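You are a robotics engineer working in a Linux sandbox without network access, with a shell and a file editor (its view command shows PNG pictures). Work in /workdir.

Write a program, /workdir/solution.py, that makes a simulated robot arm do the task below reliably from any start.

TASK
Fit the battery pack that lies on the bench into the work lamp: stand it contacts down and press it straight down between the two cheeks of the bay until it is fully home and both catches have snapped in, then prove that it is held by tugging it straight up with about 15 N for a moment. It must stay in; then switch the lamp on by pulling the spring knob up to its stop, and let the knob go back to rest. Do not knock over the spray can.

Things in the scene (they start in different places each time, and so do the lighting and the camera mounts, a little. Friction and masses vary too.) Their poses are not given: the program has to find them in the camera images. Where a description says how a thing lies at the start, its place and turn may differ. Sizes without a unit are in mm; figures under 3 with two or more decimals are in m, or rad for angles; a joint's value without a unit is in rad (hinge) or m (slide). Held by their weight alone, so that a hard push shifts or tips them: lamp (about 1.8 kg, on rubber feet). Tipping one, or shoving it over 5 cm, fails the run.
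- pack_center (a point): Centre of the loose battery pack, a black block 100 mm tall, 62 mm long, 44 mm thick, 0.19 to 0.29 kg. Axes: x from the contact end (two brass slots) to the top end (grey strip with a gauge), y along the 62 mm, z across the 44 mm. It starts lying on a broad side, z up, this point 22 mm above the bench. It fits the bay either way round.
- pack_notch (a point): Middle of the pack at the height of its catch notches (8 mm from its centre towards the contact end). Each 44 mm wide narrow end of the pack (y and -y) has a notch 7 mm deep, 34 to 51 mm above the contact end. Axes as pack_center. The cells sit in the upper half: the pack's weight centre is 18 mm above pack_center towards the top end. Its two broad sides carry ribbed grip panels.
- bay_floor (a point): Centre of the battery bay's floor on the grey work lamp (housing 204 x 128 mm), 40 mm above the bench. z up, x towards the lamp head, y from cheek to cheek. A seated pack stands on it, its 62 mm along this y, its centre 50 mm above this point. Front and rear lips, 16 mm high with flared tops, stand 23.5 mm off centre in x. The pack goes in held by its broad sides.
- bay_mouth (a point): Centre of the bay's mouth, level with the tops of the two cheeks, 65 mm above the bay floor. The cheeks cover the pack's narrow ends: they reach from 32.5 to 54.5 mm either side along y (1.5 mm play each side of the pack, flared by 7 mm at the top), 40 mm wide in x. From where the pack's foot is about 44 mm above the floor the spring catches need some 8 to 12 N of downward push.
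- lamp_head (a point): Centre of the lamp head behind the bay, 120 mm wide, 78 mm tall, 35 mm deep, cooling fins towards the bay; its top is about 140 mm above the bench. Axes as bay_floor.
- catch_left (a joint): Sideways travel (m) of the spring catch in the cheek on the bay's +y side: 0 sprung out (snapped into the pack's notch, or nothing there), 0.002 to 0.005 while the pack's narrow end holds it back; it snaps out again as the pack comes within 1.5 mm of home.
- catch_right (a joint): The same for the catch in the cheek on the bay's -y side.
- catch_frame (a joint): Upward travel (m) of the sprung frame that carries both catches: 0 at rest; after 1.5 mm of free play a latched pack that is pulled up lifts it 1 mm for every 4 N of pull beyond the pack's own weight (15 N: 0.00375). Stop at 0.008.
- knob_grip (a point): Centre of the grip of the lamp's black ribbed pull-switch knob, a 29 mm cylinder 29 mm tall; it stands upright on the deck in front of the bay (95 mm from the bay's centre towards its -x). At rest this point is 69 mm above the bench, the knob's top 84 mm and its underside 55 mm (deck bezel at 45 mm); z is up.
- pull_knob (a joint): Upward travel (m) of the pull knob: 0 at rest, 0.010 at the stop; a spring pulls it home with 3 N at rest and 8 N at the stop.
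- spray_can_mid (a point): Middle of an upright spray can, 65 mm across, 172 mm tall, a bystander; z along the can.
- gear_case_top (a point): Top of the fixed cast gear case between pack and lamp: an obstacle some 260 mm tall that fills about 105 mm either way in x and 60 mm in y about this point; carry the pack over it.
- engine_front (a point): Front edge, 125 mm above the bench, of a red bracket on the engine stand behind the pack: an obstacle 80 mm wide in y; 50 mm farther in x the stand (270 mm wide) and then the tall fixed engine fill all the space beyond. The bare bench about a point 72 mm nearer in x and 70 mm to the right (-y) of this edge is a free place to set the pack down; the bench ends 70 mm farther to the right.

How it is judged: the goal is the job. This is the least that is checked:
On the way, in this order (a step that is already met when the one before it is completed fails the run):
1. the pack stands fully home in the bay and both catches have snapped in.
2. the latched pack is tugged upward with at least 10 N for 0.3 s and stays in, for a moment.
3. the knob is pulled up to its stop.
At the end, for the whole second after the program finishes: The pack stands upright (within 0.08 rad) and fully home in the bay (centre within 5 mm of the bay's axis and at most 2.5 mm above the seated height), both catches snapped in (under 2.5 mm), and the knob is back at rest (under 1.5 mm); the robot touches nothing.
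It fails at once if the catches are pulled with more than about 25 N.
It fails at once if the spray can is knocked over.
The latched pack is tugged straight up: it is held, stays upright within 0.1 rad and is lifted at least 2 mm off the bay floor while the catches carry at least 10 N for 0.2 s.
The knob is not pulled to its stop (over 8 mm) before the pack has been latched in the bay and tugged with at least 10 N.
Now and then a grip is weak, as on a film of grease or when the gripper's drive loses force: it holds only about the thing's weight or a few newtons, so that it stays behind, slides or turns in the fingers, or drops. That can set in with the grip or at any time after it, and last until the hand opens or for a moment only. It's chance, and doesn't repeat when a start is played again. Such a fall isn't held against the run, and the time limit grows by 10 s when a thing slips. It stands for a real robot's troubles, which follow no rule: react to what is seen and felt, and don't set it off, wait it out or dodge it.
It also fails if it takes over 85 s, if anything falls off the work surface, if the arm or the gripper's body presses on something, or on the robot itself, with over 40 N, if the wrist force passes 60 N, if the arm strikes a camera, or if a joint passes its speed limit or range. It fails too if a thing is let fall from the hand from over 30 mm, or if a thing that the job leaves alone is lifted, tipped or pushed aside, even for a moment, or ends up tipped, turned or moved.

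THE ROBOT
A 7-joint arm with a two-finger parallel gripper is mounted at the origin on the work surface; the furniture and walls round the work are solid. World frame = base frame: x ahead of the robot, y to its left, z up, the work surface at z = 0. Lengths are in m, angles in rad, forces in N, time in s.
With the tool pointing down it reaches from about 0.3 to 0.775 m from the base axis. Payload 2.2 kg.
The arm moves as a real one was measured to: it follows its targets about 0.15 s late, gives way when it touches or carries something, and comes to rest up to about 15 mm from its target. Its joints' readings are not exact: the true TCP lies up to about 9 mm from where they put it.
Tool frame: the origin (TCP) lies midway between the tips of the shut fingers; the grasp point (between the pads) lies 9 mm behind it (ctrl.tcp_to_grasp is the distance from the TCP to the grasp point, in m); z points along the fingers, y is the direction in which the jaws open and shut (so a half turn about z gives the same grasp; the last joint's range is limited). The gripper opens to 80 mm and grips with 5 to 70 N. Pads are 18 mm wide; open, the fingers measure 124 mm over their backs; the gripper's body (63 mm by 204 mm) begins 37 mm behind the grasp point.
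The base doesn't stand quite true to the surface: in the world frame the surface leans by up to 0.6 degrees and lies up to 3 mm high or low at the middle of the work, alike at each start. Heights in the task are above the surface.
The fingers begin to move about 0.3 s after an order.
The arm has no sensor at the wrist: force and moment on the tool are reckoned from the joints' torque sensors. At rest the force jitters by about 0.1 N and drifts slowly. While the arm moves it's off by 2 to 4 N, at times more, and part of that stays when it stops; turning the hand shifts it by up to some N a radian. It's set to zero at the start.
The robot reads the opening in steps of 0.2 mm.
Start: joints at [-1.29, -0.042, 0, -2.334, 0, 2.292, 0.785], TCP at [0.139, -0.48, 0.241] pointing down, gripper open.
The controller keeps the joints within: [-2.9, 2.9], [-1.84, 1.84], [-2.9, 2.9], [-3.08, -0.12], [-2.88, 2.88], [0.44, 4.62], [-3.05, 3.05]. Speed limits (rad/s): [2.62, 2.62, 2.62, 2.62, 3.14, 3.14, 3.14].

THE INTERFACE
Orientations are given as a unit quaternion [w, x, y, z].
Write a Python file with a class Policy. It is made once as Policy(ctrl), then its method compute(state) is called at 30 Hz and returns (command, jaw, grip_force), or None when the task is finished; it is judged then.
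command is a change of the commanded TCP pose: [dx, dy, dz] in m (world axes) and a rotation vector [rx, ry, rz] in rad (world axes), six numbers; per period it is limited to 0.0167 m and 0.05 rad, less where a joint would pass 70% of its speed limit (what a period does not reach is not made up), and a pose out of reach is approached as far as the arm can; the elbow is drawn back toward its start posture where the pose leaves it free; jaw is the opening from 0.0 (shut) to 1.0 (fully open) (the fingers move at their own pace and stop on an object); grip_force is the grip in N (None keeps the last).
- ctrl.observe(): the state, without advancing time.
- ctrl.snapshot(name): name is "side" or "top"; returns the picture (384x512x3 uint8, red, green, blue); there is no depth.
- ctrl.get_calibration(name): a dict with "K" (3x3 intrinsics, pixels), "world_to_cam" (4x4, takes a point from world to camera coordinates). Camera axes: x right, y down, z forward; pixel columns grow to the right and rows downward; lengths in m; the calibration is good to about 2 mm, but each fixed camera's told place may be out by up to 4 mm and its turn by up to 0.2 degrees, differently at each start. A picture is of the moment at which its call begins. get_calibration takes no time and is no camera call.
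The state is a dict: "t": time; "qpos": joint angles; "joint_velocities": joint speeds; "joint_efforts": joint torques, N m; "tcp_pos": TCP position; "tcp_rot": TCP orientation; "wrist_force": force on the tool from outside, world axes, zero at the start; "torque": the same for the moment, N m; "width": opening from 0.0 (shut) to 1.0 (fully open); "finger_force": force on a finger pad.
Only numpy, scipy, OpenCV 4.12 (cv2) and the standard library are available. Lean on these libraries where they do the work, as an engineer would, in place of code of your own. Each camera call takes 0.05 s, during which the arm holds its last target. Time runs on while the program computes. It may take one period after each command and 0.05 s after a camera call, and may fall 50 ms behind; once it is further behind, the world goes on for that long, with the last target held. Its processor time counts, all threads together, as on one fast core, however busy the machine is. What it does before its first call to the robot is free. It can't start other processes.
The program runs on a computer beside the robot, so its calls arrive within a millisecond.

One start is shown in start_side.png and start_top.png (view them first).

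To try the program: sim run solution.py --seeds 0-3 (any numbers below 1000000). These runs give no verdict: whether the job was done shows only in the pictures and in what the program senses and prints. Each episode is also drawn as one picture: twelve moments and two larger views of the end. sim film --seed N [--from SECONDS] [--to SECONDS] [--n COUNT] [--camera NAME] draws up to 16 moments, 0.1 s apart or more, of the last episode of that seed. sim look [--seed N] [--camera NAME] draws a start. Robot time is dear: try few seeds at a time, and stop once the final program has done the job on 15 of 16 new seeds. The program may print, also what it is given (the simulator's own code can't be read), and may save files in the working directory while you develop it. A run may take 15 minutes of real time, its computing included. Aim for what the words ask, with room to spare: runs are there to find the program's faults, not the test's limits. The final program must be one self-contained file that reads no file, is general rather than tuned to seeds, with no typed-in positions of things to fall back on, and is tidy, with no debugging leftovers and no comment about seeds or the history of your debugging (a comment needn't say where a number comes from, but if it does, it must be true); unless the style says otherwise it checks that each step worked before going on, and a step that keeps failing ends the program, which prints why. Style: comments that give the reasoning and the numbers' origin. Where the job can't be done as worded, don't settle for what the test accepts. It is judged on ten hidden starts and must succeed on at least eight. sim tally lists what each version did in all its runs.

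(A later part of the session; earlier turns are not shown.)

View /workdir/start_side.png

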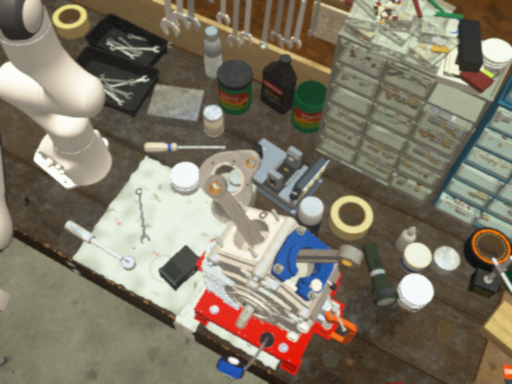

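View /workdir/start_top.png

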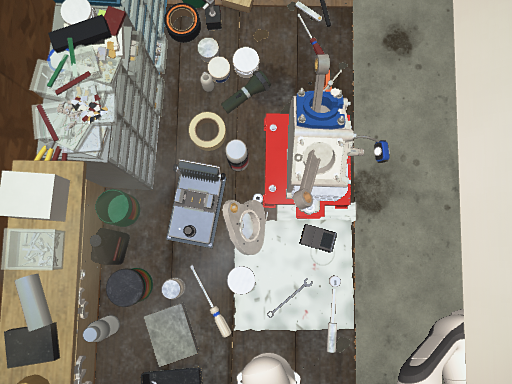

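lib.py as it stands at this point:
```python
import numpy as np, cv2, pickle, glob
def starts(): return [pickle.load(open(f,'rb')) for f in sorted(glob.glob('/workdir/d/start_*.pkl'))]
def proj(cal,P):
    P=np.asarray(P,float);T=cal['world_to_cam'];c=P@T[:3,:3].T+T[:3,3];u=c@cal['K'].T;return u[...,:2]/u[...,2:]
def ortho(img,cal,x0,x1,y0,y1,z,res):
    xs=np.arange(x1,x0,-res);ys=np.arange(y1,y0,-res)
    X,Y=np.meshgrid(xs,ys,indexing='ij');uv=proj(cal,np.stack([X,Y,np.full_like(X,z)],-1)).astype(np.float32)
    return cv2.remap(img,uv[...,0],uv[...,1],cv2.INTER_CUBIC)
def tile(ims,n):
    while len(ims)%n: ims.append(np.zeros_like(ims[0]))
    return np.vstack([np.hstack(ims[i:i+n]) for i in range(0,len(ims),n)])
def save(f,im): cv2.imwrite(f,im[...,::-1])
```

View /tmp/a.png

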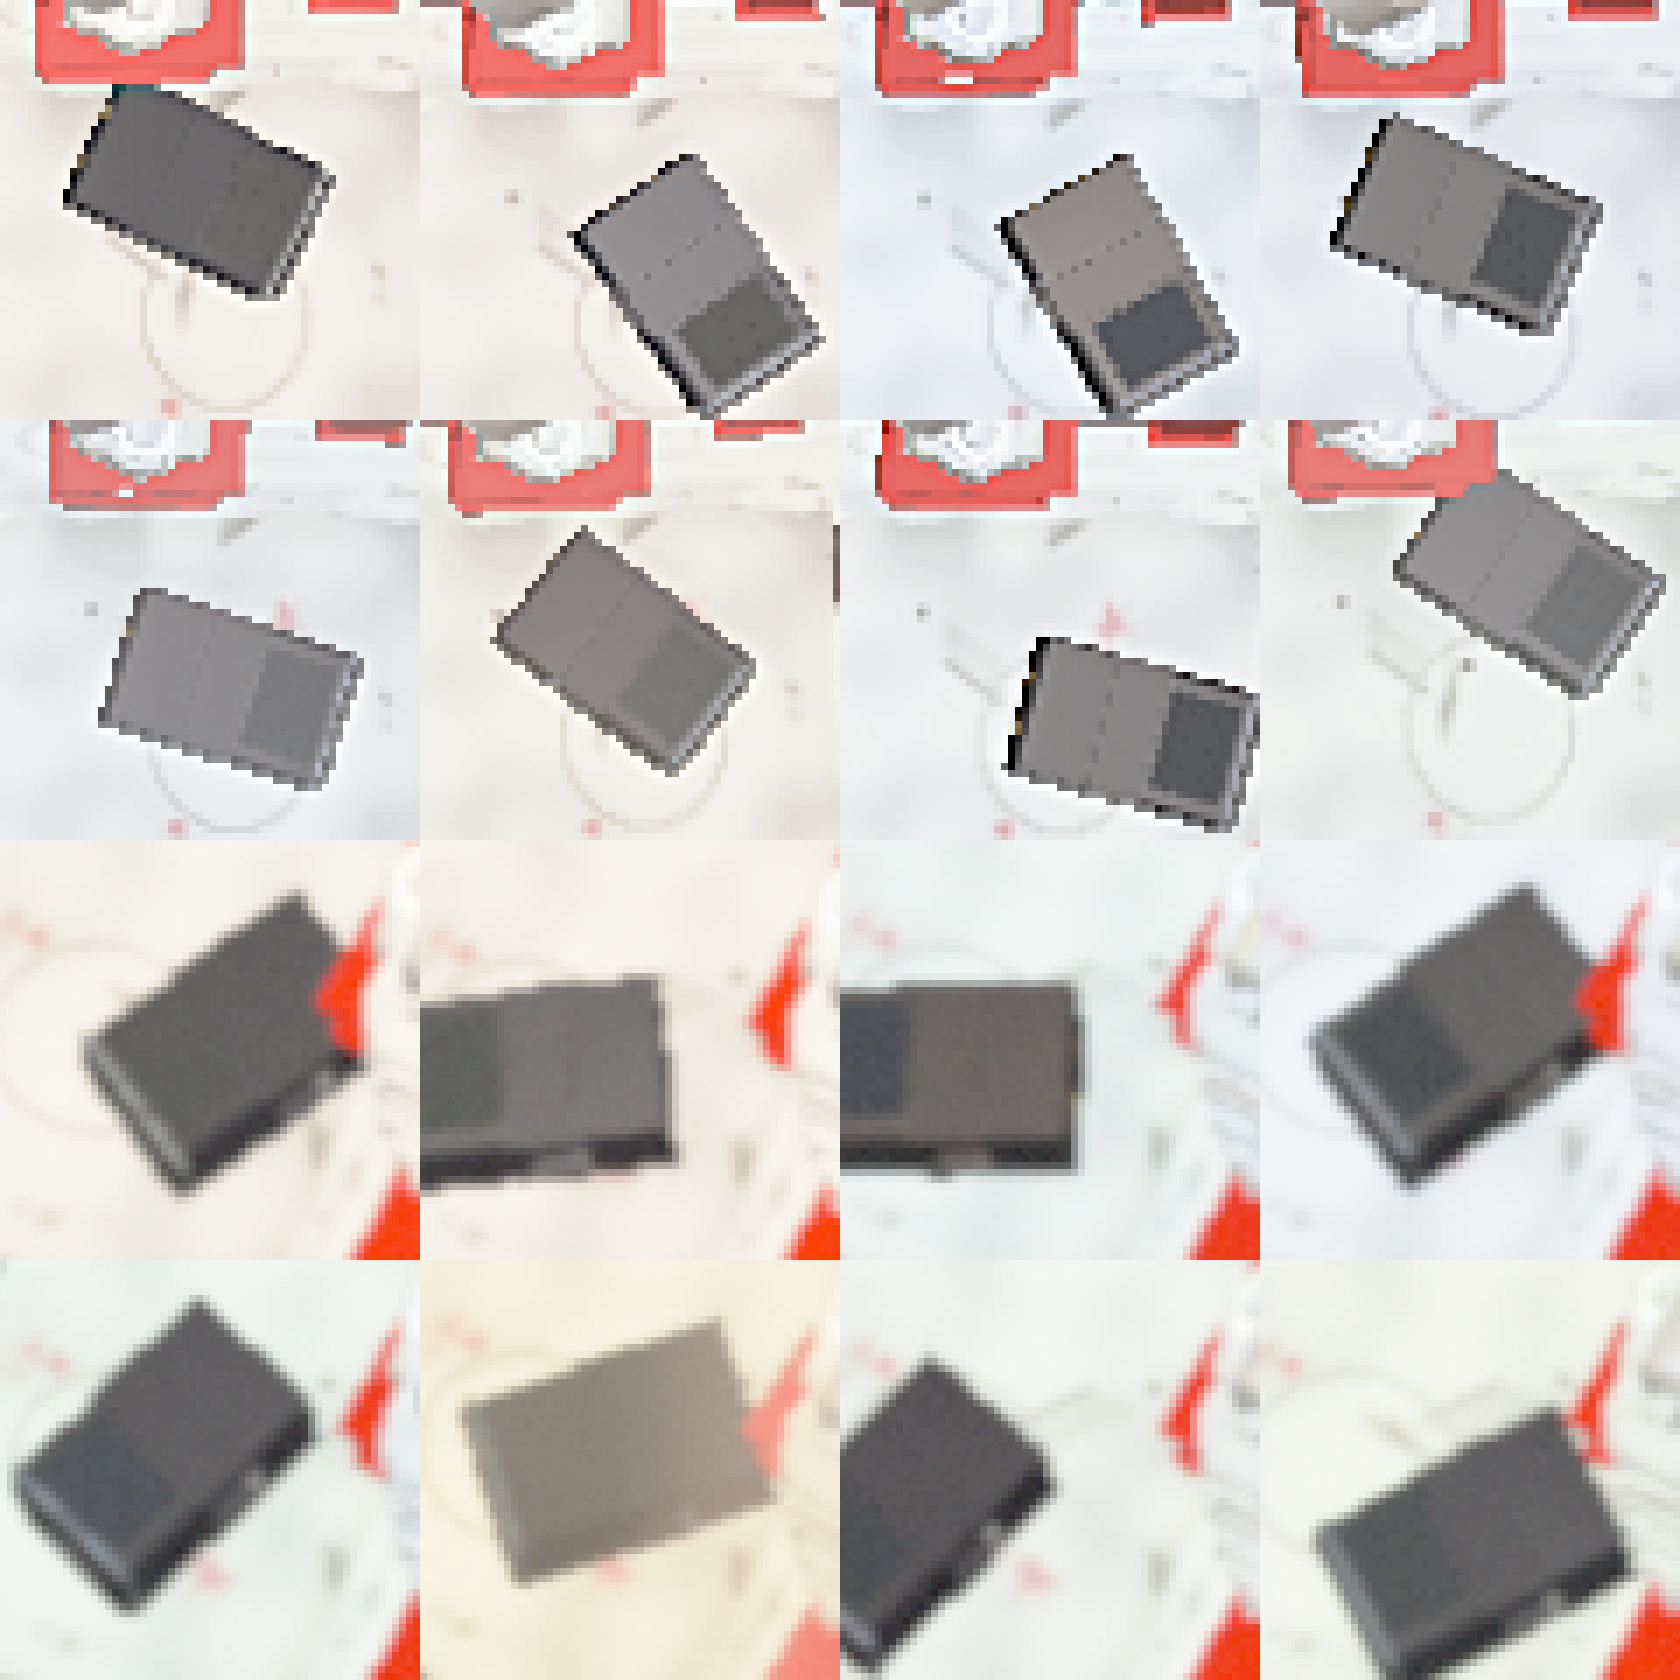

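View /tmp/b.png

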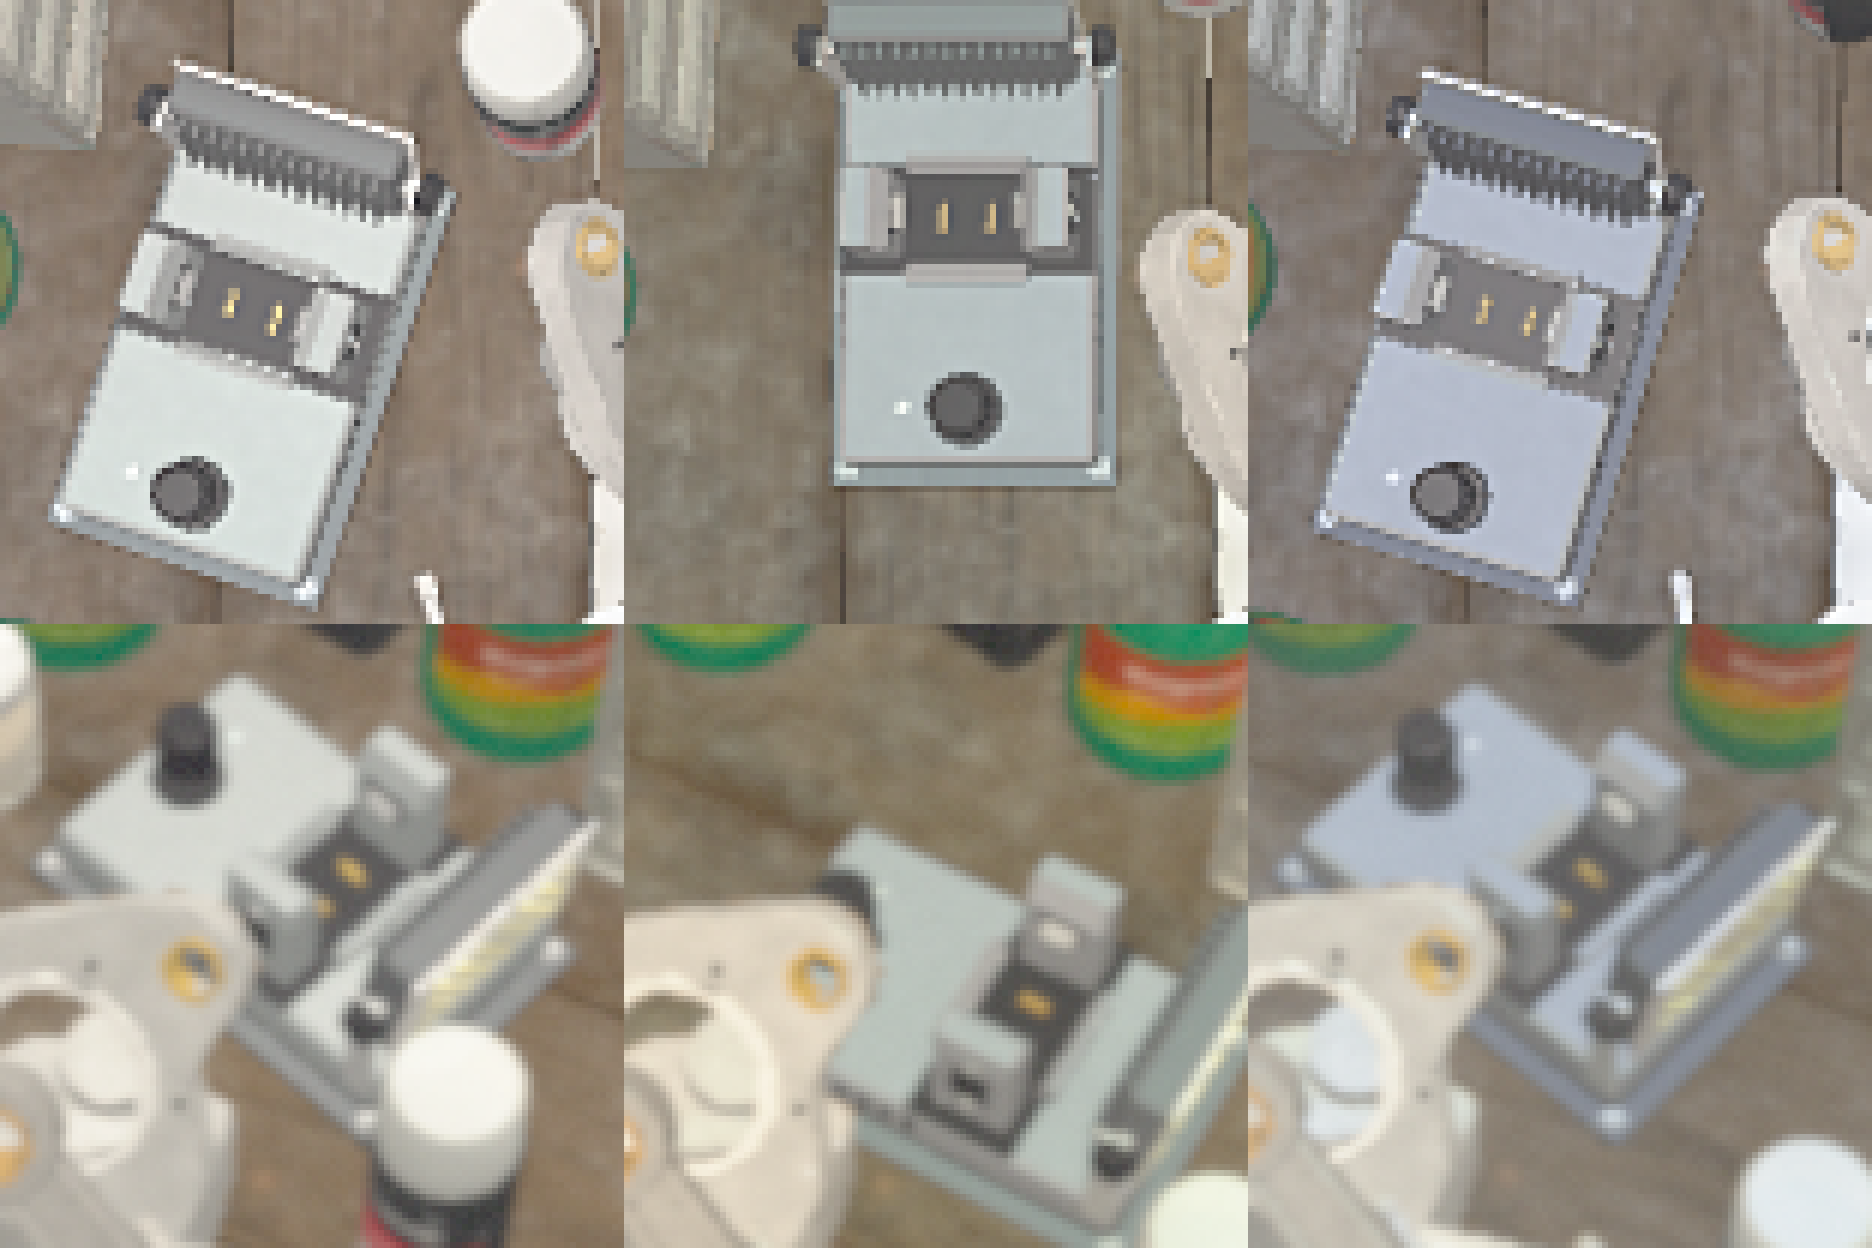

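```bash
cd /workdir; python3 -c "
from lib import *
S=starts()
s=S[2]
def crop(n,u0,v0,w,h,f):
    im=np.mean(s[n],0)[v0:v0+h,u0:u0+w].astype(np.uint8)
    im=cv2.resize(im,None,fx=f,fy=f,interpolation=cv2.INTER_CUBIC)
    for u in range(u0,u0+w,10):
        cv2.line(im,(int((u-u0+.5)*f),0),(int((u-u0+.5)*f),12),(0,255,0));cv2.putText(im,str(u),(int((u-u0)*f)-10,25),0,.4,(0,255,0))
    for v in range(v0,v0+h,10):
        cv2.line(im,(0,int((v-v0+.5)*f)),(12,int((v-v0+.5)*f)),(0,255,0));cv2.putText(im,str(v),(14,int((v-v0+.5)*f)+4),0,.4,(0,255,0))
    return im
save('/tmp/a.png',crop('top',200,120,200,200,6))
save('/tmp/b.png',crop('side',130,130,200,240,6))
"
```

View /tmp/a.png

View /tmp/b.png

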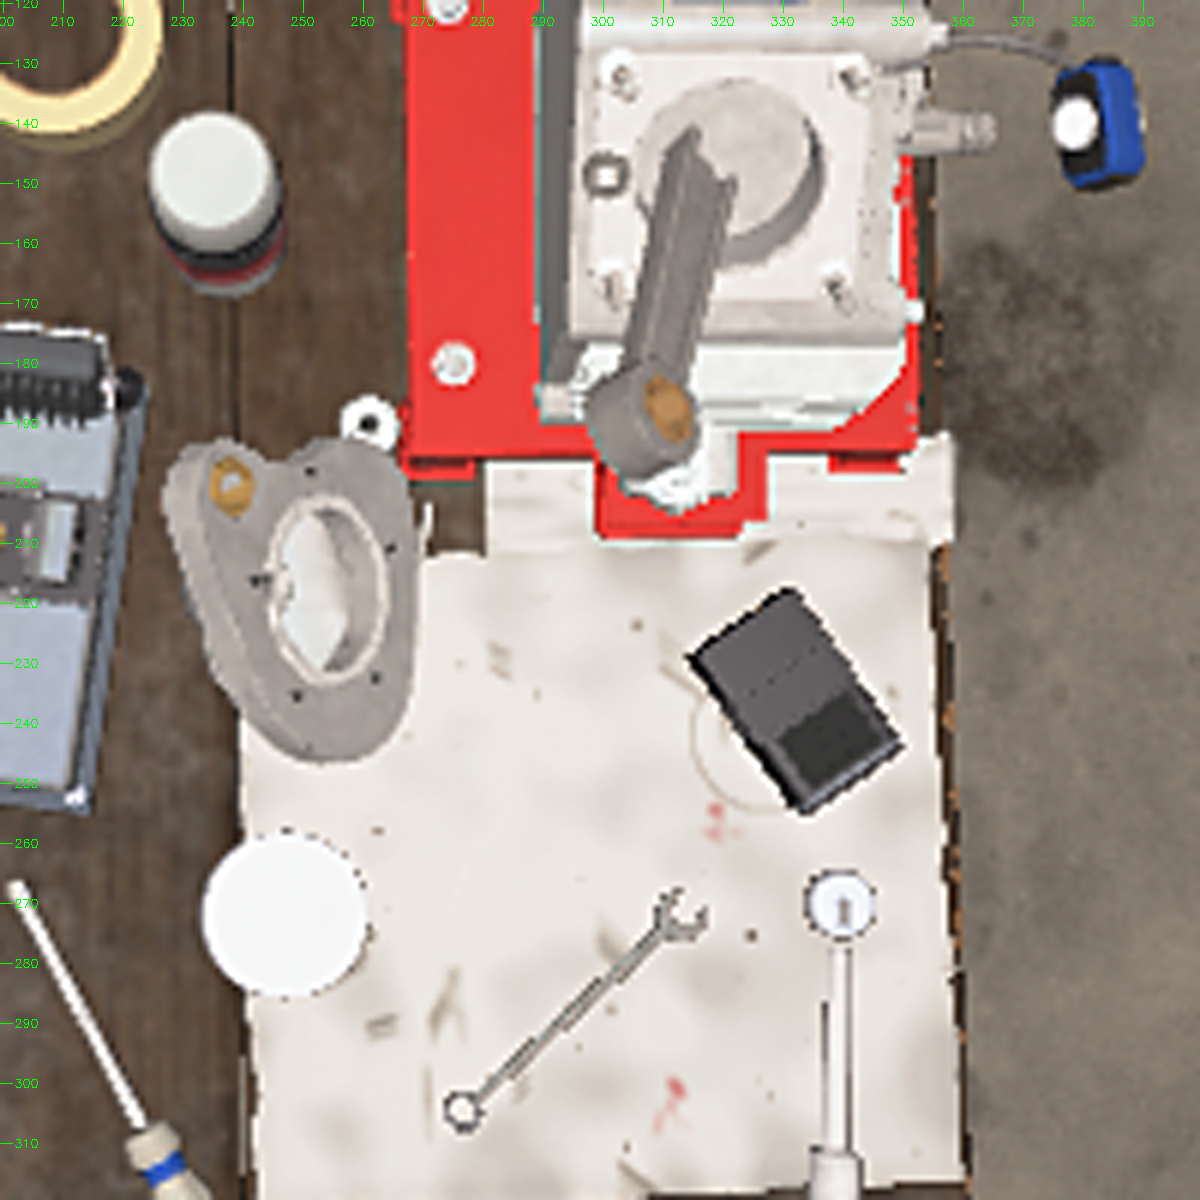

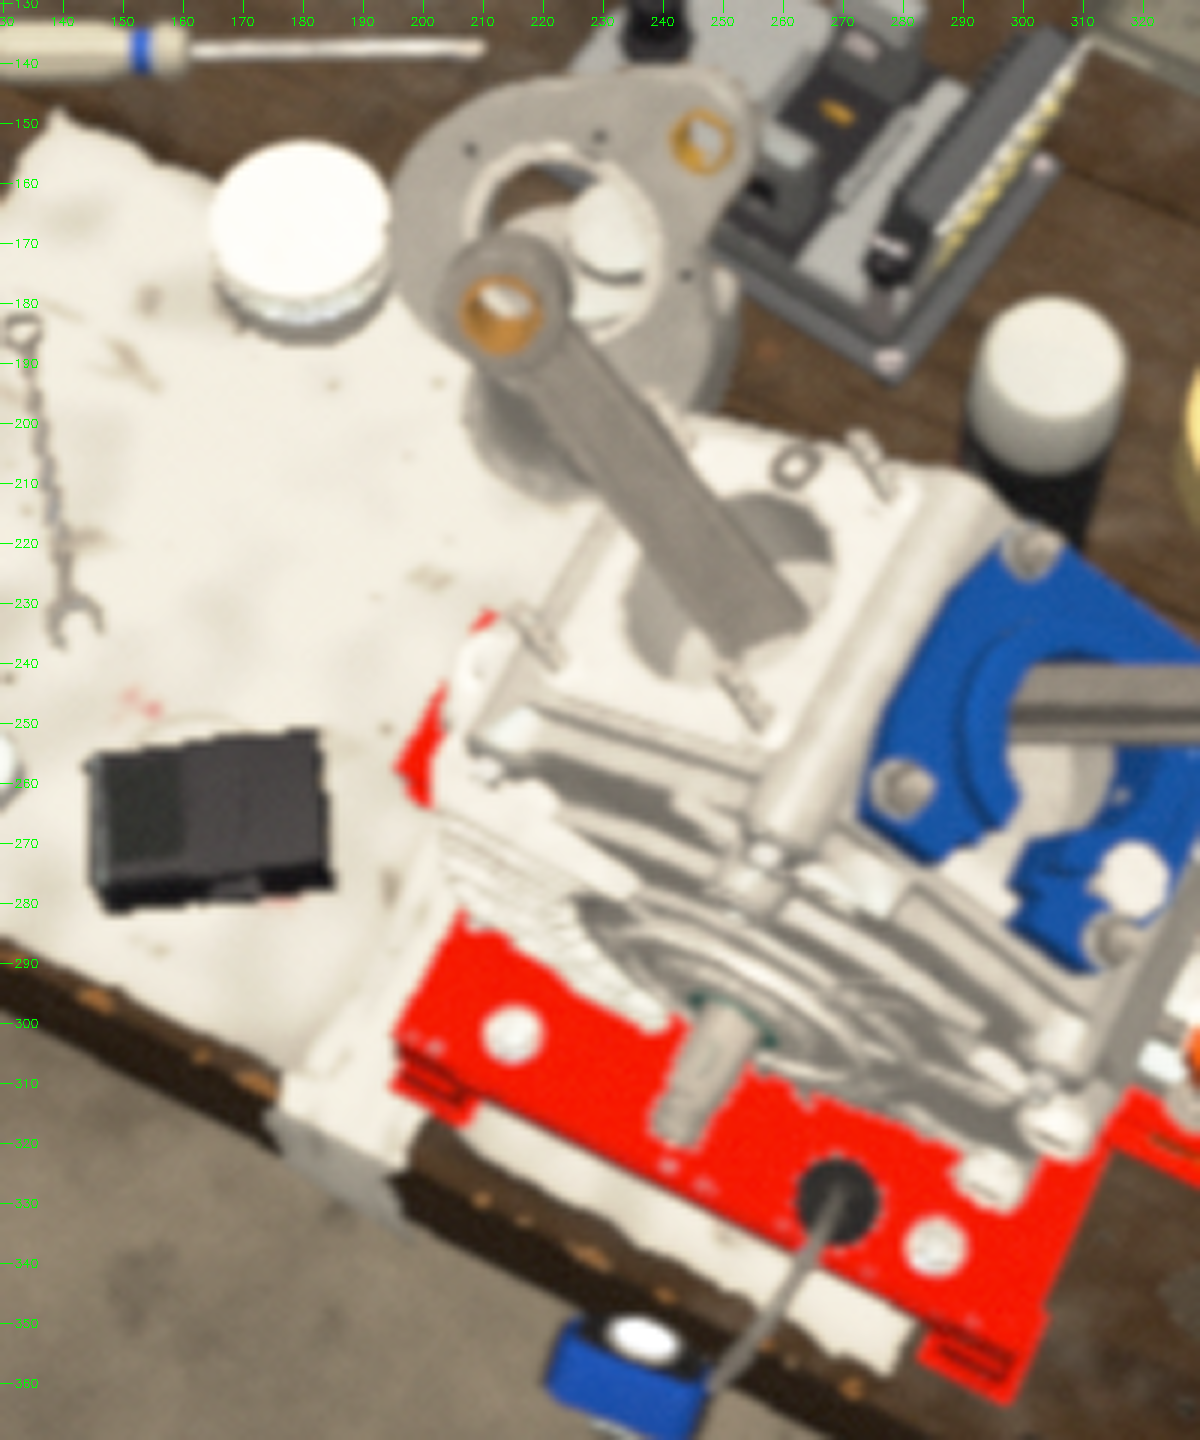

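```bash
cd /workdir; cat >> lib.py <<'E'
def ray(cal,uv):
    T=np.linalg.inv(cal['world_to_cam']);d=T[:3,:3]@np.linalg.solve(cal['K'],[uv[0],uv[1],1]);return T[:3,3],d/np.linalg.norm(d)
def onz(cal,uv,z):
    o,d=ray(cal,uv);return o+d*(z-o[2])/d[2]
def tri(s,a,b):
    (o1,d1),(o2,d2)=ray(s['top_cal'],a),ray(s['side_cal'],b)
    t=np.linalg.lstsq(np.c_[d1,-d2],o2-o1,rcond=None)[0];p,q=o1+d1*t[0],o2+d2*t[1]
    return ((p+q)/2).round(4),round(np.linalg.norm(p-q),4)
E
python3 -c "
from lib import *
s=starts()[2]
for n,a,b in [('rod eye',(311,188),(213,182)),('gear brass',(238,200.5),(246.5,153)),('gear hole',(248.7,235.5),(208,154.5)),('gearhole2',(242.5,216),(229.5,152)),('can',(234.5,147.5),(305,189)),('jar',(247,272),(179.5,166)),('stud',(338,167),(215,231)),('ring',(300.5,149),(262,207)),('shaft',(364,141),(242,319)),('dial',(378.5,140),(237,353)),('standcorner',(352,194),(195.5,302)),('bracket',(323,209),(196,257)),('engcorner',(349,176),(209,252))]: print(n,*tri(s,a,b))
for n,a,z in [('br l',(299,209),.125),('br r',(323,209),.125),('br r',(327,206),.125),('ratchet',(339.5,270),.015),('wrench',(313,272),.003),('edge',(356,240),0),('gear',(252,246),.22),('gear',(227,200),.26),('gear',(269,215),.2)]: print(n,onz(s['top_cal'],a,z).round(3))
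"
```

```text
rod eye [ 0.4944 -0.0727  0.4001] 0.0032
gear brass [0.4828 0.1014 0.2429] 0.0024
gear hole [0.3914 0.0747 0.2066] 0.0023
gearhole2 [0.4426 0.0903 0.2336] 0.003
can [0.6382 0.1117 0.1751] 0.0005
jar [0.2873 0.0835 0.0526] 0.0037
stud [ 0.5436 -0.1466  0.3641] 0.0095
ring [ 0.5961 -0.0558  0.3498] 0.002
shaft [ 0.6465 -0.2455  0.2028] 0.0018
dial [ 0.663  -0.3023  0.1389] 0.0017
standcorner [ 0.5148 -0.2325  0.077 ] 0.004
bracket [ 0.4684 -0.141   0.1055] 0.003
engcorner [ 0.5356 -0.1785  0.3099] 0.0057
br l [ 0.467 -0.07   0.125]
br r [ 0.466 -0.139  0.125]
br r [ 0.474 -0.151  0.125]
ratchet [ 0.286 -0.2    0.015]
wrench [ 0.281 -0.12   0.003]
edge [ 0.377 -0.257  0.   ]
gear [0.362 0.065 0.22 ]
gear [0.482 0.129 0.26 ]
gear [0.445 0.018 0.2  ]
```

```bash
cd /workdir; cat > lampm.py <<'E'
from lib import *
from scipy.optimize import least_squares
S=starts()
def lamp_ortho(img,cal,p,z,res=0.0005,X=(0.13,-0.14),Y=(0.09,-0.09)):
    a,b=np.meshgrid(np.arange(X[0],X[1],-res),np.arange(Y[0],Y[1],-res),indexing='ij');c,s=np.cos(p[2]),np.sin(p[2])
    uv=proj(cal,np.stack([p[0]+c*a-s*b,p[1]+s*a+c*b,np.full_like(a,z)],-1)).astype(np.float32)
    return cv2.remap(img.astype(np.float32),uv[...,0],uv[...,1],cv2.INTER_CUBIC)
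def rough(s):
    o=ortho(np.mean(s['top'],0).astype(np.float32),s['top_cal'],0.3,0.65,0.14,0.4,0.04,0.002)
    g=np.log(o.mean(2).clip(5))
    best=None
    for yaw in np.radians(np.arange(-30,12,2.)):
        n=81;a,b=np.meshgrid((40-np.arange(n))*.002-0.045,(40-np.arange(n))*.002,indexing='ij')
        a,b=np.meshgrid((50-np.arange(101))*.002,(50-np.arange(101))*.002,indexing='ij')
        x=np.cos(yaw)*a+np.sin(yaw)*b-0.05;y=-np.sin(yaw)*a+np.cos(yaw)*b
        t=np.zeros_like(a,np.float32);t[(x>-.125)&(x<.05)&(abs(y)<.056)]=1;t[(abs(x)<.022)&(abs(y)<.032)]=-.5;t[np.hypot(x+.095,y)<.018]=-.5
        r=cv2.matchTemplate(cv2.copyMakeBorder(g,30,30,30,30,cv2.BORDER_REPLICATE),t,cv2.TM_CCOEFF_NORMED);_,m,_,l=cv2.minMaxLoc(r)
        if best is None or m>best[0]: best=(m,0.65-(l[1]+20)*.002+.05*np.cos(yaw),0.4-(l[0]+20)*.002+.05*np.sin(yaw),yaw)
    return np.array(best[1:])
P=[rough(s) for s in S]
def nrm(i):
    g=i.mean(2);return (g-g.mean())/g.std()
kw=dict(res=.001,X=(0.04,-0.135),Y=(.066,-.066))
for it in range(3):
    T=np.mean([nrm(lamp_ortho(np.mean(s['top'],0),s['top_cal'],p,.04,**kw)) for s,p in zip(S,P)],0)
    for i,s in enumerate(S):
        im=np.mean(s['top'],0)
        def f(p): return (nrm(lamp_ortho(im,s['top_cal'],p,.04,**kw))-T).ravel()
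        for k in range(4):
            J=np.stack([(f(P[i]+d)-f(P[i]-d))/2/d.sum() for d in np.diag([.0005,.0005,.005])],1);P[i]=P[i]-np.linalg.lstsq(J,f(P[i]),rcond=None)[0]
print(np.round(P,3));pickle.dump(P,open('d/lampP.pkl','wb'))
A=np.mean([lamp_ortho(np.mean(s['top'],0),s['top_cal'],p,.04,res=.00025) for s,p in zip(S,P)],0)
np.save('d/lampA.npy',A)
def grid(A):
    A=(255*(A.clip(0,255)/255)**.7).astype(np.uint8).copy()
    for x in range(-130,130,10): r=int((130-x)*4);cv2.line(A,(0,r),(15,r),(0,255,0));cv2.putText(A,str(x),(18,r+4),0,.4,(0,255,0))
    for y in range(-80,90,10): c=int((90-y)*4);cv2.line(A,(c,0),(c,15),(0,255,0));cv2.putText(A,str(y),(c-10,28),0,.4,(0,255,0))
    return A
B=np.mean([lamp_ortho(np.mean(s['top'],0),s['top_cal'],p,.105,res=.00025) for s,p in zip(S,P)],0)
save('/tmp/a.png',np.hstack([grid(A),grid(B)]))
E
python3 lampm.py
```

View /tmp/a.png

```text
[[ 0.475  0.288 -0.242]
 [ 0.521  0.243  0.039]
 [ 0.479  0.245 -0.082]
 [ 0.466  0.292 -0.253]
 [ 0.546  0.237 -0.188]
 [ 0.509  0.223 -0.255]
 [ 0.524  0.227 -0.229]
 [ 0.508  0.245 -0.153]
 [ 0.496  0.266 -0.229]
 [ 0.473  0.287 -0.199]
 [ 0.486  0.264 -0.062]
 [ 0.499  0.262  0.041]
 [ 0.513  0.264 -0.268]
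 [ 0.514  0.242  0.045]
 [ 0.507  0.251  0.014]
 [ 0.46   0.276 -0.236]
 [ 0.546  0.262 -0.26 ]
 [ 0.475  0.237 -0.128]
 [ 0.488  0.255 -0.254]
 [ 0.538  0.275 -0.255]]
```

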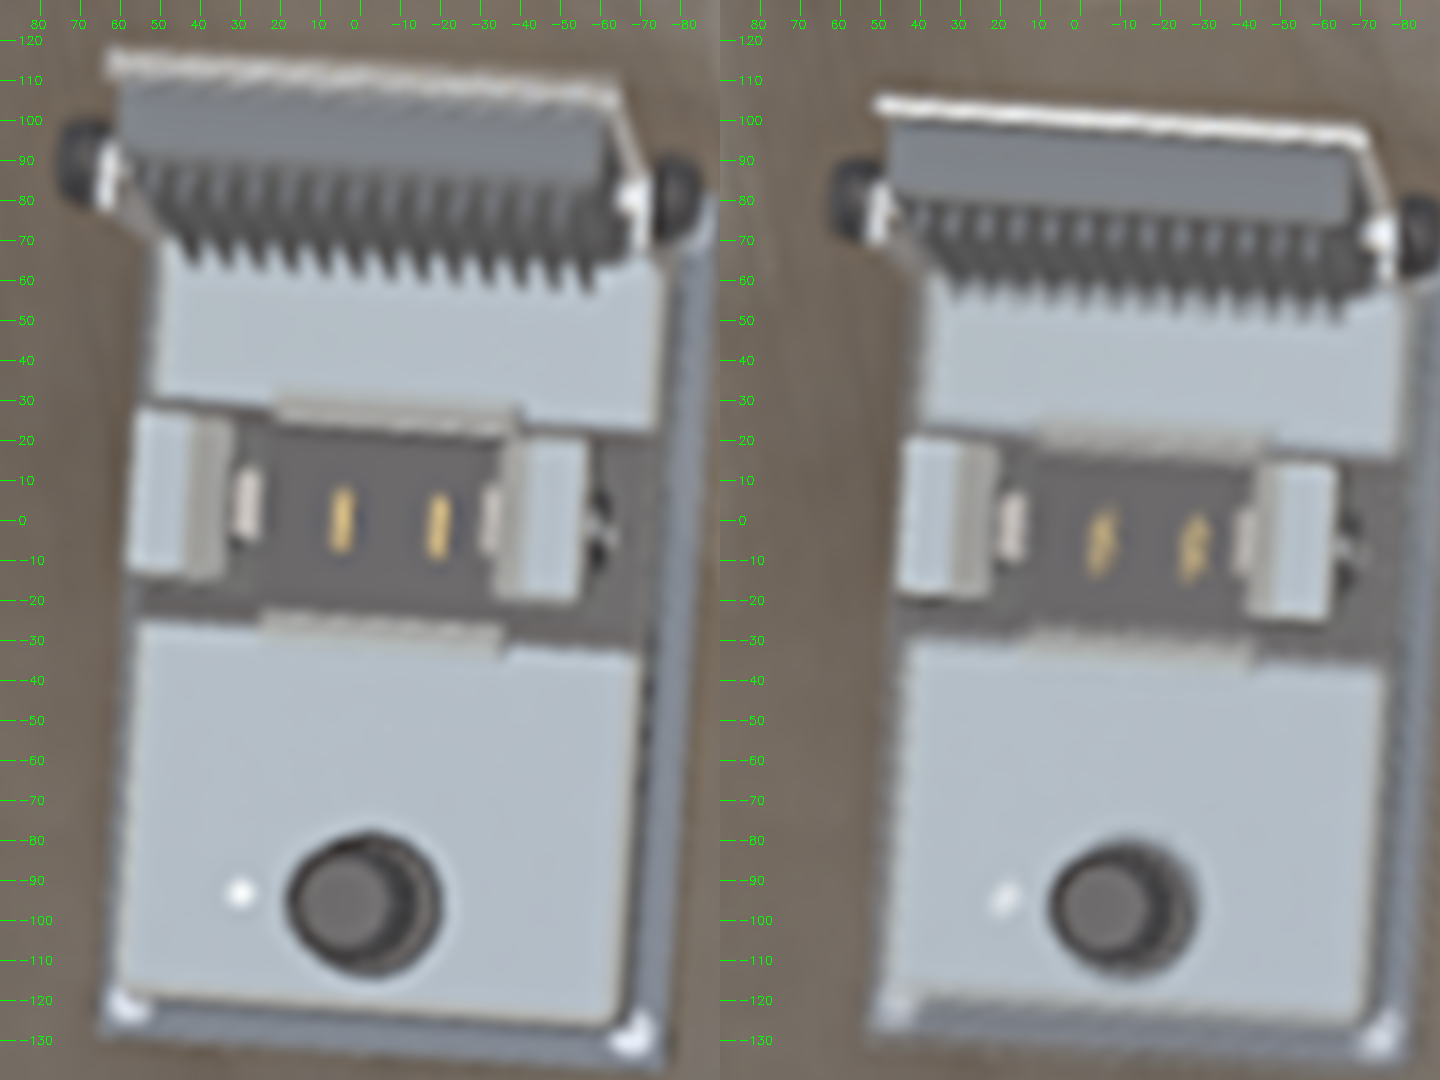

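```bash
cd /workdir; cat > lampm2.py <<'E'
exec(open('lampm.py').read().split('def rough')[0])
P=pickle.load(open('d/lampP.pkl','rb'))
P=[np.array([p[0]+np.cos(p[2])*-.0008-np.sin(p[2])*-.0077,p[1]+np.sin(p[2])*-.0008+np.cos(p[2])*-.0077,p[2]-.056]) for p in P]
pickle.dump(P,open('d/lampP2.pkl','wb'))
exec('def grid'+open('lampm.py').read().split('def grid')[1].split('B=np')[0])
F=lambda n,z,f=np.mean:f([lamp_ortho(np.mean(s[n],0),s[n+'_cal'],p,z,res=.00025) for s,p in zip(S,P)],0)
A=F('top',.04);B=F('top',.105)
save('/tmp/a.png',np.hstack([grid(A),grid(B)]))
save('/tmp/b.png',np.hstack([grid(F('side',.04,np.median)),grid(F('side',.105,np.median))]))
def edges(g,axis,at,o):
    pr=g[:,int((90-at)*4)-8:int((90-at)*4)+8].mean(1) if axis=='x' else g[int((130-at)*4)-8:int((130-at)*4)+8].mean(0)
    d=np.gradient(cv2.GaussianBlur(pr[:,None],(0,0),2)[:,0])
    from scipy.signal import find_peaks
    print(axis,at,[(o-i/4,round(float(-d[i]),1)) for i in find_peaks(abs(d),height=1.2)[0]])
g=A.mean(2)
for at in (45,-45,12,-12,0,-58): edges(g,'x',at,130)
for at in (-60,-110,42,0,-95): edges(g,'y',at,90)
print('z105');g=B.mean(2)
for at in (47,-47): edges(g,'x',at,130)
edges(g,'y',13,90)
E
python3 lampm2.py
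```

View /tmp/a.png

View /tmp/b.png

```text
x 45 [(np.float64(114.25), -5.6), (np.float64(107.0), 2.9), (np.float64(88.75), 1.5), (np.float64(62.25), -4.9), (np.float64(28.25), 7.2), (np.float64(23.75), -4.3), (np.float64(-16.75), 3.9), (np.float64(-28.0), -6.5), (np.float64(-120.75), 6.0), (np.float64(-124.75), -2.2), (np.float64(-132.0), 2.3)]
x -45 [(np.float64(112.25), -3.5), (np.float64(107.25), 3.8), (np.float64(87.75), 1.7), (np.float64(60.75), -4.5), (np.float64(27.5), 6.4), (np.float64(23.25), -6.0), (np.float64(-16.5), 5.4), (np.float64(-29.25), -6.4), (np.float64(-121.75), 5.7), (np.float64(-125.75), -2.0), (np.float64(-132.75), 2.5)]
x 12 [(np.float64(114.0), -4.8), (np.float64(109.0), 3.8), (np.float64(88.25), 1.4), (np.float64(61.5), -5.0), (np.float64(30.0), 1.7), (np.float64(23.5), 5.9), (np.float64(7.25), -3.4), (np.float64(-7.25), 3.6), (np.float64(-23.5), -5.2), (np.float64(-29.0), -1.7), (np.float64(-81.0), 7.7), (np.float64(-86.5), -2.9), (np.float64(-104.0), 2.7), (np.float64(-109.75), -7.1), (np.float64(-121.25), 6.0), (np.float64(-125.5), -2.3), (np.float64(-132.0), 2.3)]
x -12 [(np.float64(112.75), -5.2), (np.float64(108.0), 4.5), (np.float64(87.0), 1.4), (np.float64(61.5), -4.3), (np.float64(29.75), 1.9), (np.float64(23.25), 6.4), (np.float64(19.5), -1.3), (np.float64(7.0), -4.1), (np.float64(-7.25), 3.7), (np.float64(-23.75), -4.6), (np.float64(-29.0), -1.7), (np.float64(-81.0), 6.9), (np.float64(-110.25), -5.8), (np.float64(-121.5), 5.9), (np.float64(-125.5), -2.3), (np.float64(-132.5), 2.8)]
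x 0 [(np.float64(113.5), -3.9), (np.float64(108.0), 3.6), (np.float64(87.75), 1.6), (np.float64(67.0), -4.2), (np.float64(30.0), 1.8), (np.float64(23.25), 6.0), (np.float64(-23.5), -5.0), (np.float64(-29.0), -1.8), (np.float64(-77.0), 9.6), (np.float64(-86.25), -2.2), (np.float64(-104.25), 2.1), (np.float64(-109.5), -1.6), (np.float64(-114.25), -8.9), (np.float64(-121.25), 5.9), (np.float64(-125.25), -2.2), (np.float64(-132.75), 2.4)]
x -58 [(np.float64(89.0), -4.8), (np.float64(81.0), 3.1), (np.float64(73.0), 2.4), (np.float64(69.0), -3.4), (np.float64(27.0), 7.0), (np.float64(-29.0), -6.4), (np.float64(-121.75), 5.7), (np.float64(-125.75), -1.8), (np.float64(-133.0), 2.7)]
y -60 [(np.float64(61.75), -5.4), (np.float64(-64.0), 7.0), (np.float64(-68.5), -4.0), (np.float64(-76.25), 2.9)]
y -110 [(np.float64(62.75), -5.4), (np.float64(12.5), 5.2), (np.float64(-12.5), -5.5), (np.float64(-63.25), 6.4), (np.float64(-68.0), -3.2), (np.float64(-75.75), 2.6)]
y 42 [(np.float64(61.25), -4.8), (np.float64(-64.5), 5.5), (np.float64(-70.0), -2.4), (np.float64(-77.25), 1.7)]
y 0 [(np.float64(65.5), -7.7), (np.float64(60.75), 1.3), (np.float64(51.5), 2.6), (np.float64(42.5), 3.1), (np.float64(38.5), -6.7), (np.float64(33.25), 7.5), (np.float64(14.25), -6.3), (np.float64(10.25), 7.4), (np.float64(-9.75), -5.6), (np.float64(-14.0), 6.6), (np.float64(-22.75), -5.7), (np.float64(-27.0), 2.5), (np.float64(-33.0), -2.2), (np.float64(-47.25), 4.5), (np.float64(-53.75), -2.7), (np.float64(-57.0), 3.5), (np.float64(-69.5), -1.8), (np.float64(-77.0), 2.0)]
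y -95 [(np.float64(62.0), -4.8), (np.float64(34.75), -4.8), (np.float64(29.75), 5.2), (np.float64(21.25), 9.7), (np.float64(17.0), -3.3), (np.float64(-4.5), 2.7), (np.float64(-11.75), -3.4), (np.float64(-15.0), 2.1), (np.float64(-18.5), -9.3), (np.float64(-22.75), 1.5), (np.float64(-63.5), 6.5), (np.float64(-68.0), -3.5), (np.float64(-76.0), 2.6)]
z105
x 47 [(np.float64(103.0), -10.4), (np.float64(99.0), 11.2), (np.float64(95.5), -2.5), (np.float64(78.5), 3.3), (np.float64(59.75), -4.0), (np.float64(22.75), 3.1), (np.float64(18.5), -6.3), (np.float64(-20.0), 8.9), (np.float64(-24.0), -1.9), (np.float64(-31.5), -3.7), (np.float64(-121.0), -1.2), (np.float64(-124.5), 1.9), (np.float64(-129.5), 4.1)]
x -47 [(np.float64(102.25), -9.8), (np.float64(98.25), 10.3), (np.float64(94.25), -1.7), (np.float64(78.0), 2.1), (np.float64(69.0), 1.6), (np.float64(58.5), -3.8), (np.float64(53.25), -3.1), (np.float64(21.75), 4.4), (np.float64(17.5), -6.4), (np.float64(-21.0), 8.6), (np.float64(-24.75), -1.4), (np.float64(-32.5), -4.2), (np.float64(-121.0), 3.1), (np.float64(-130.5), 1.2)]
y 13 [(np.float64(52.5), -7.3), (np.float64(39.25), 2.4), (np.float64(28.75), 4.2), (np.float64(-35.5), -4.0), (np.float64(-42.0), -2.0), (np.float64(-55.5), 8.2), (np.float64(-59.75), -1.6), (np.float64(-82.25), 1.5)]
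```

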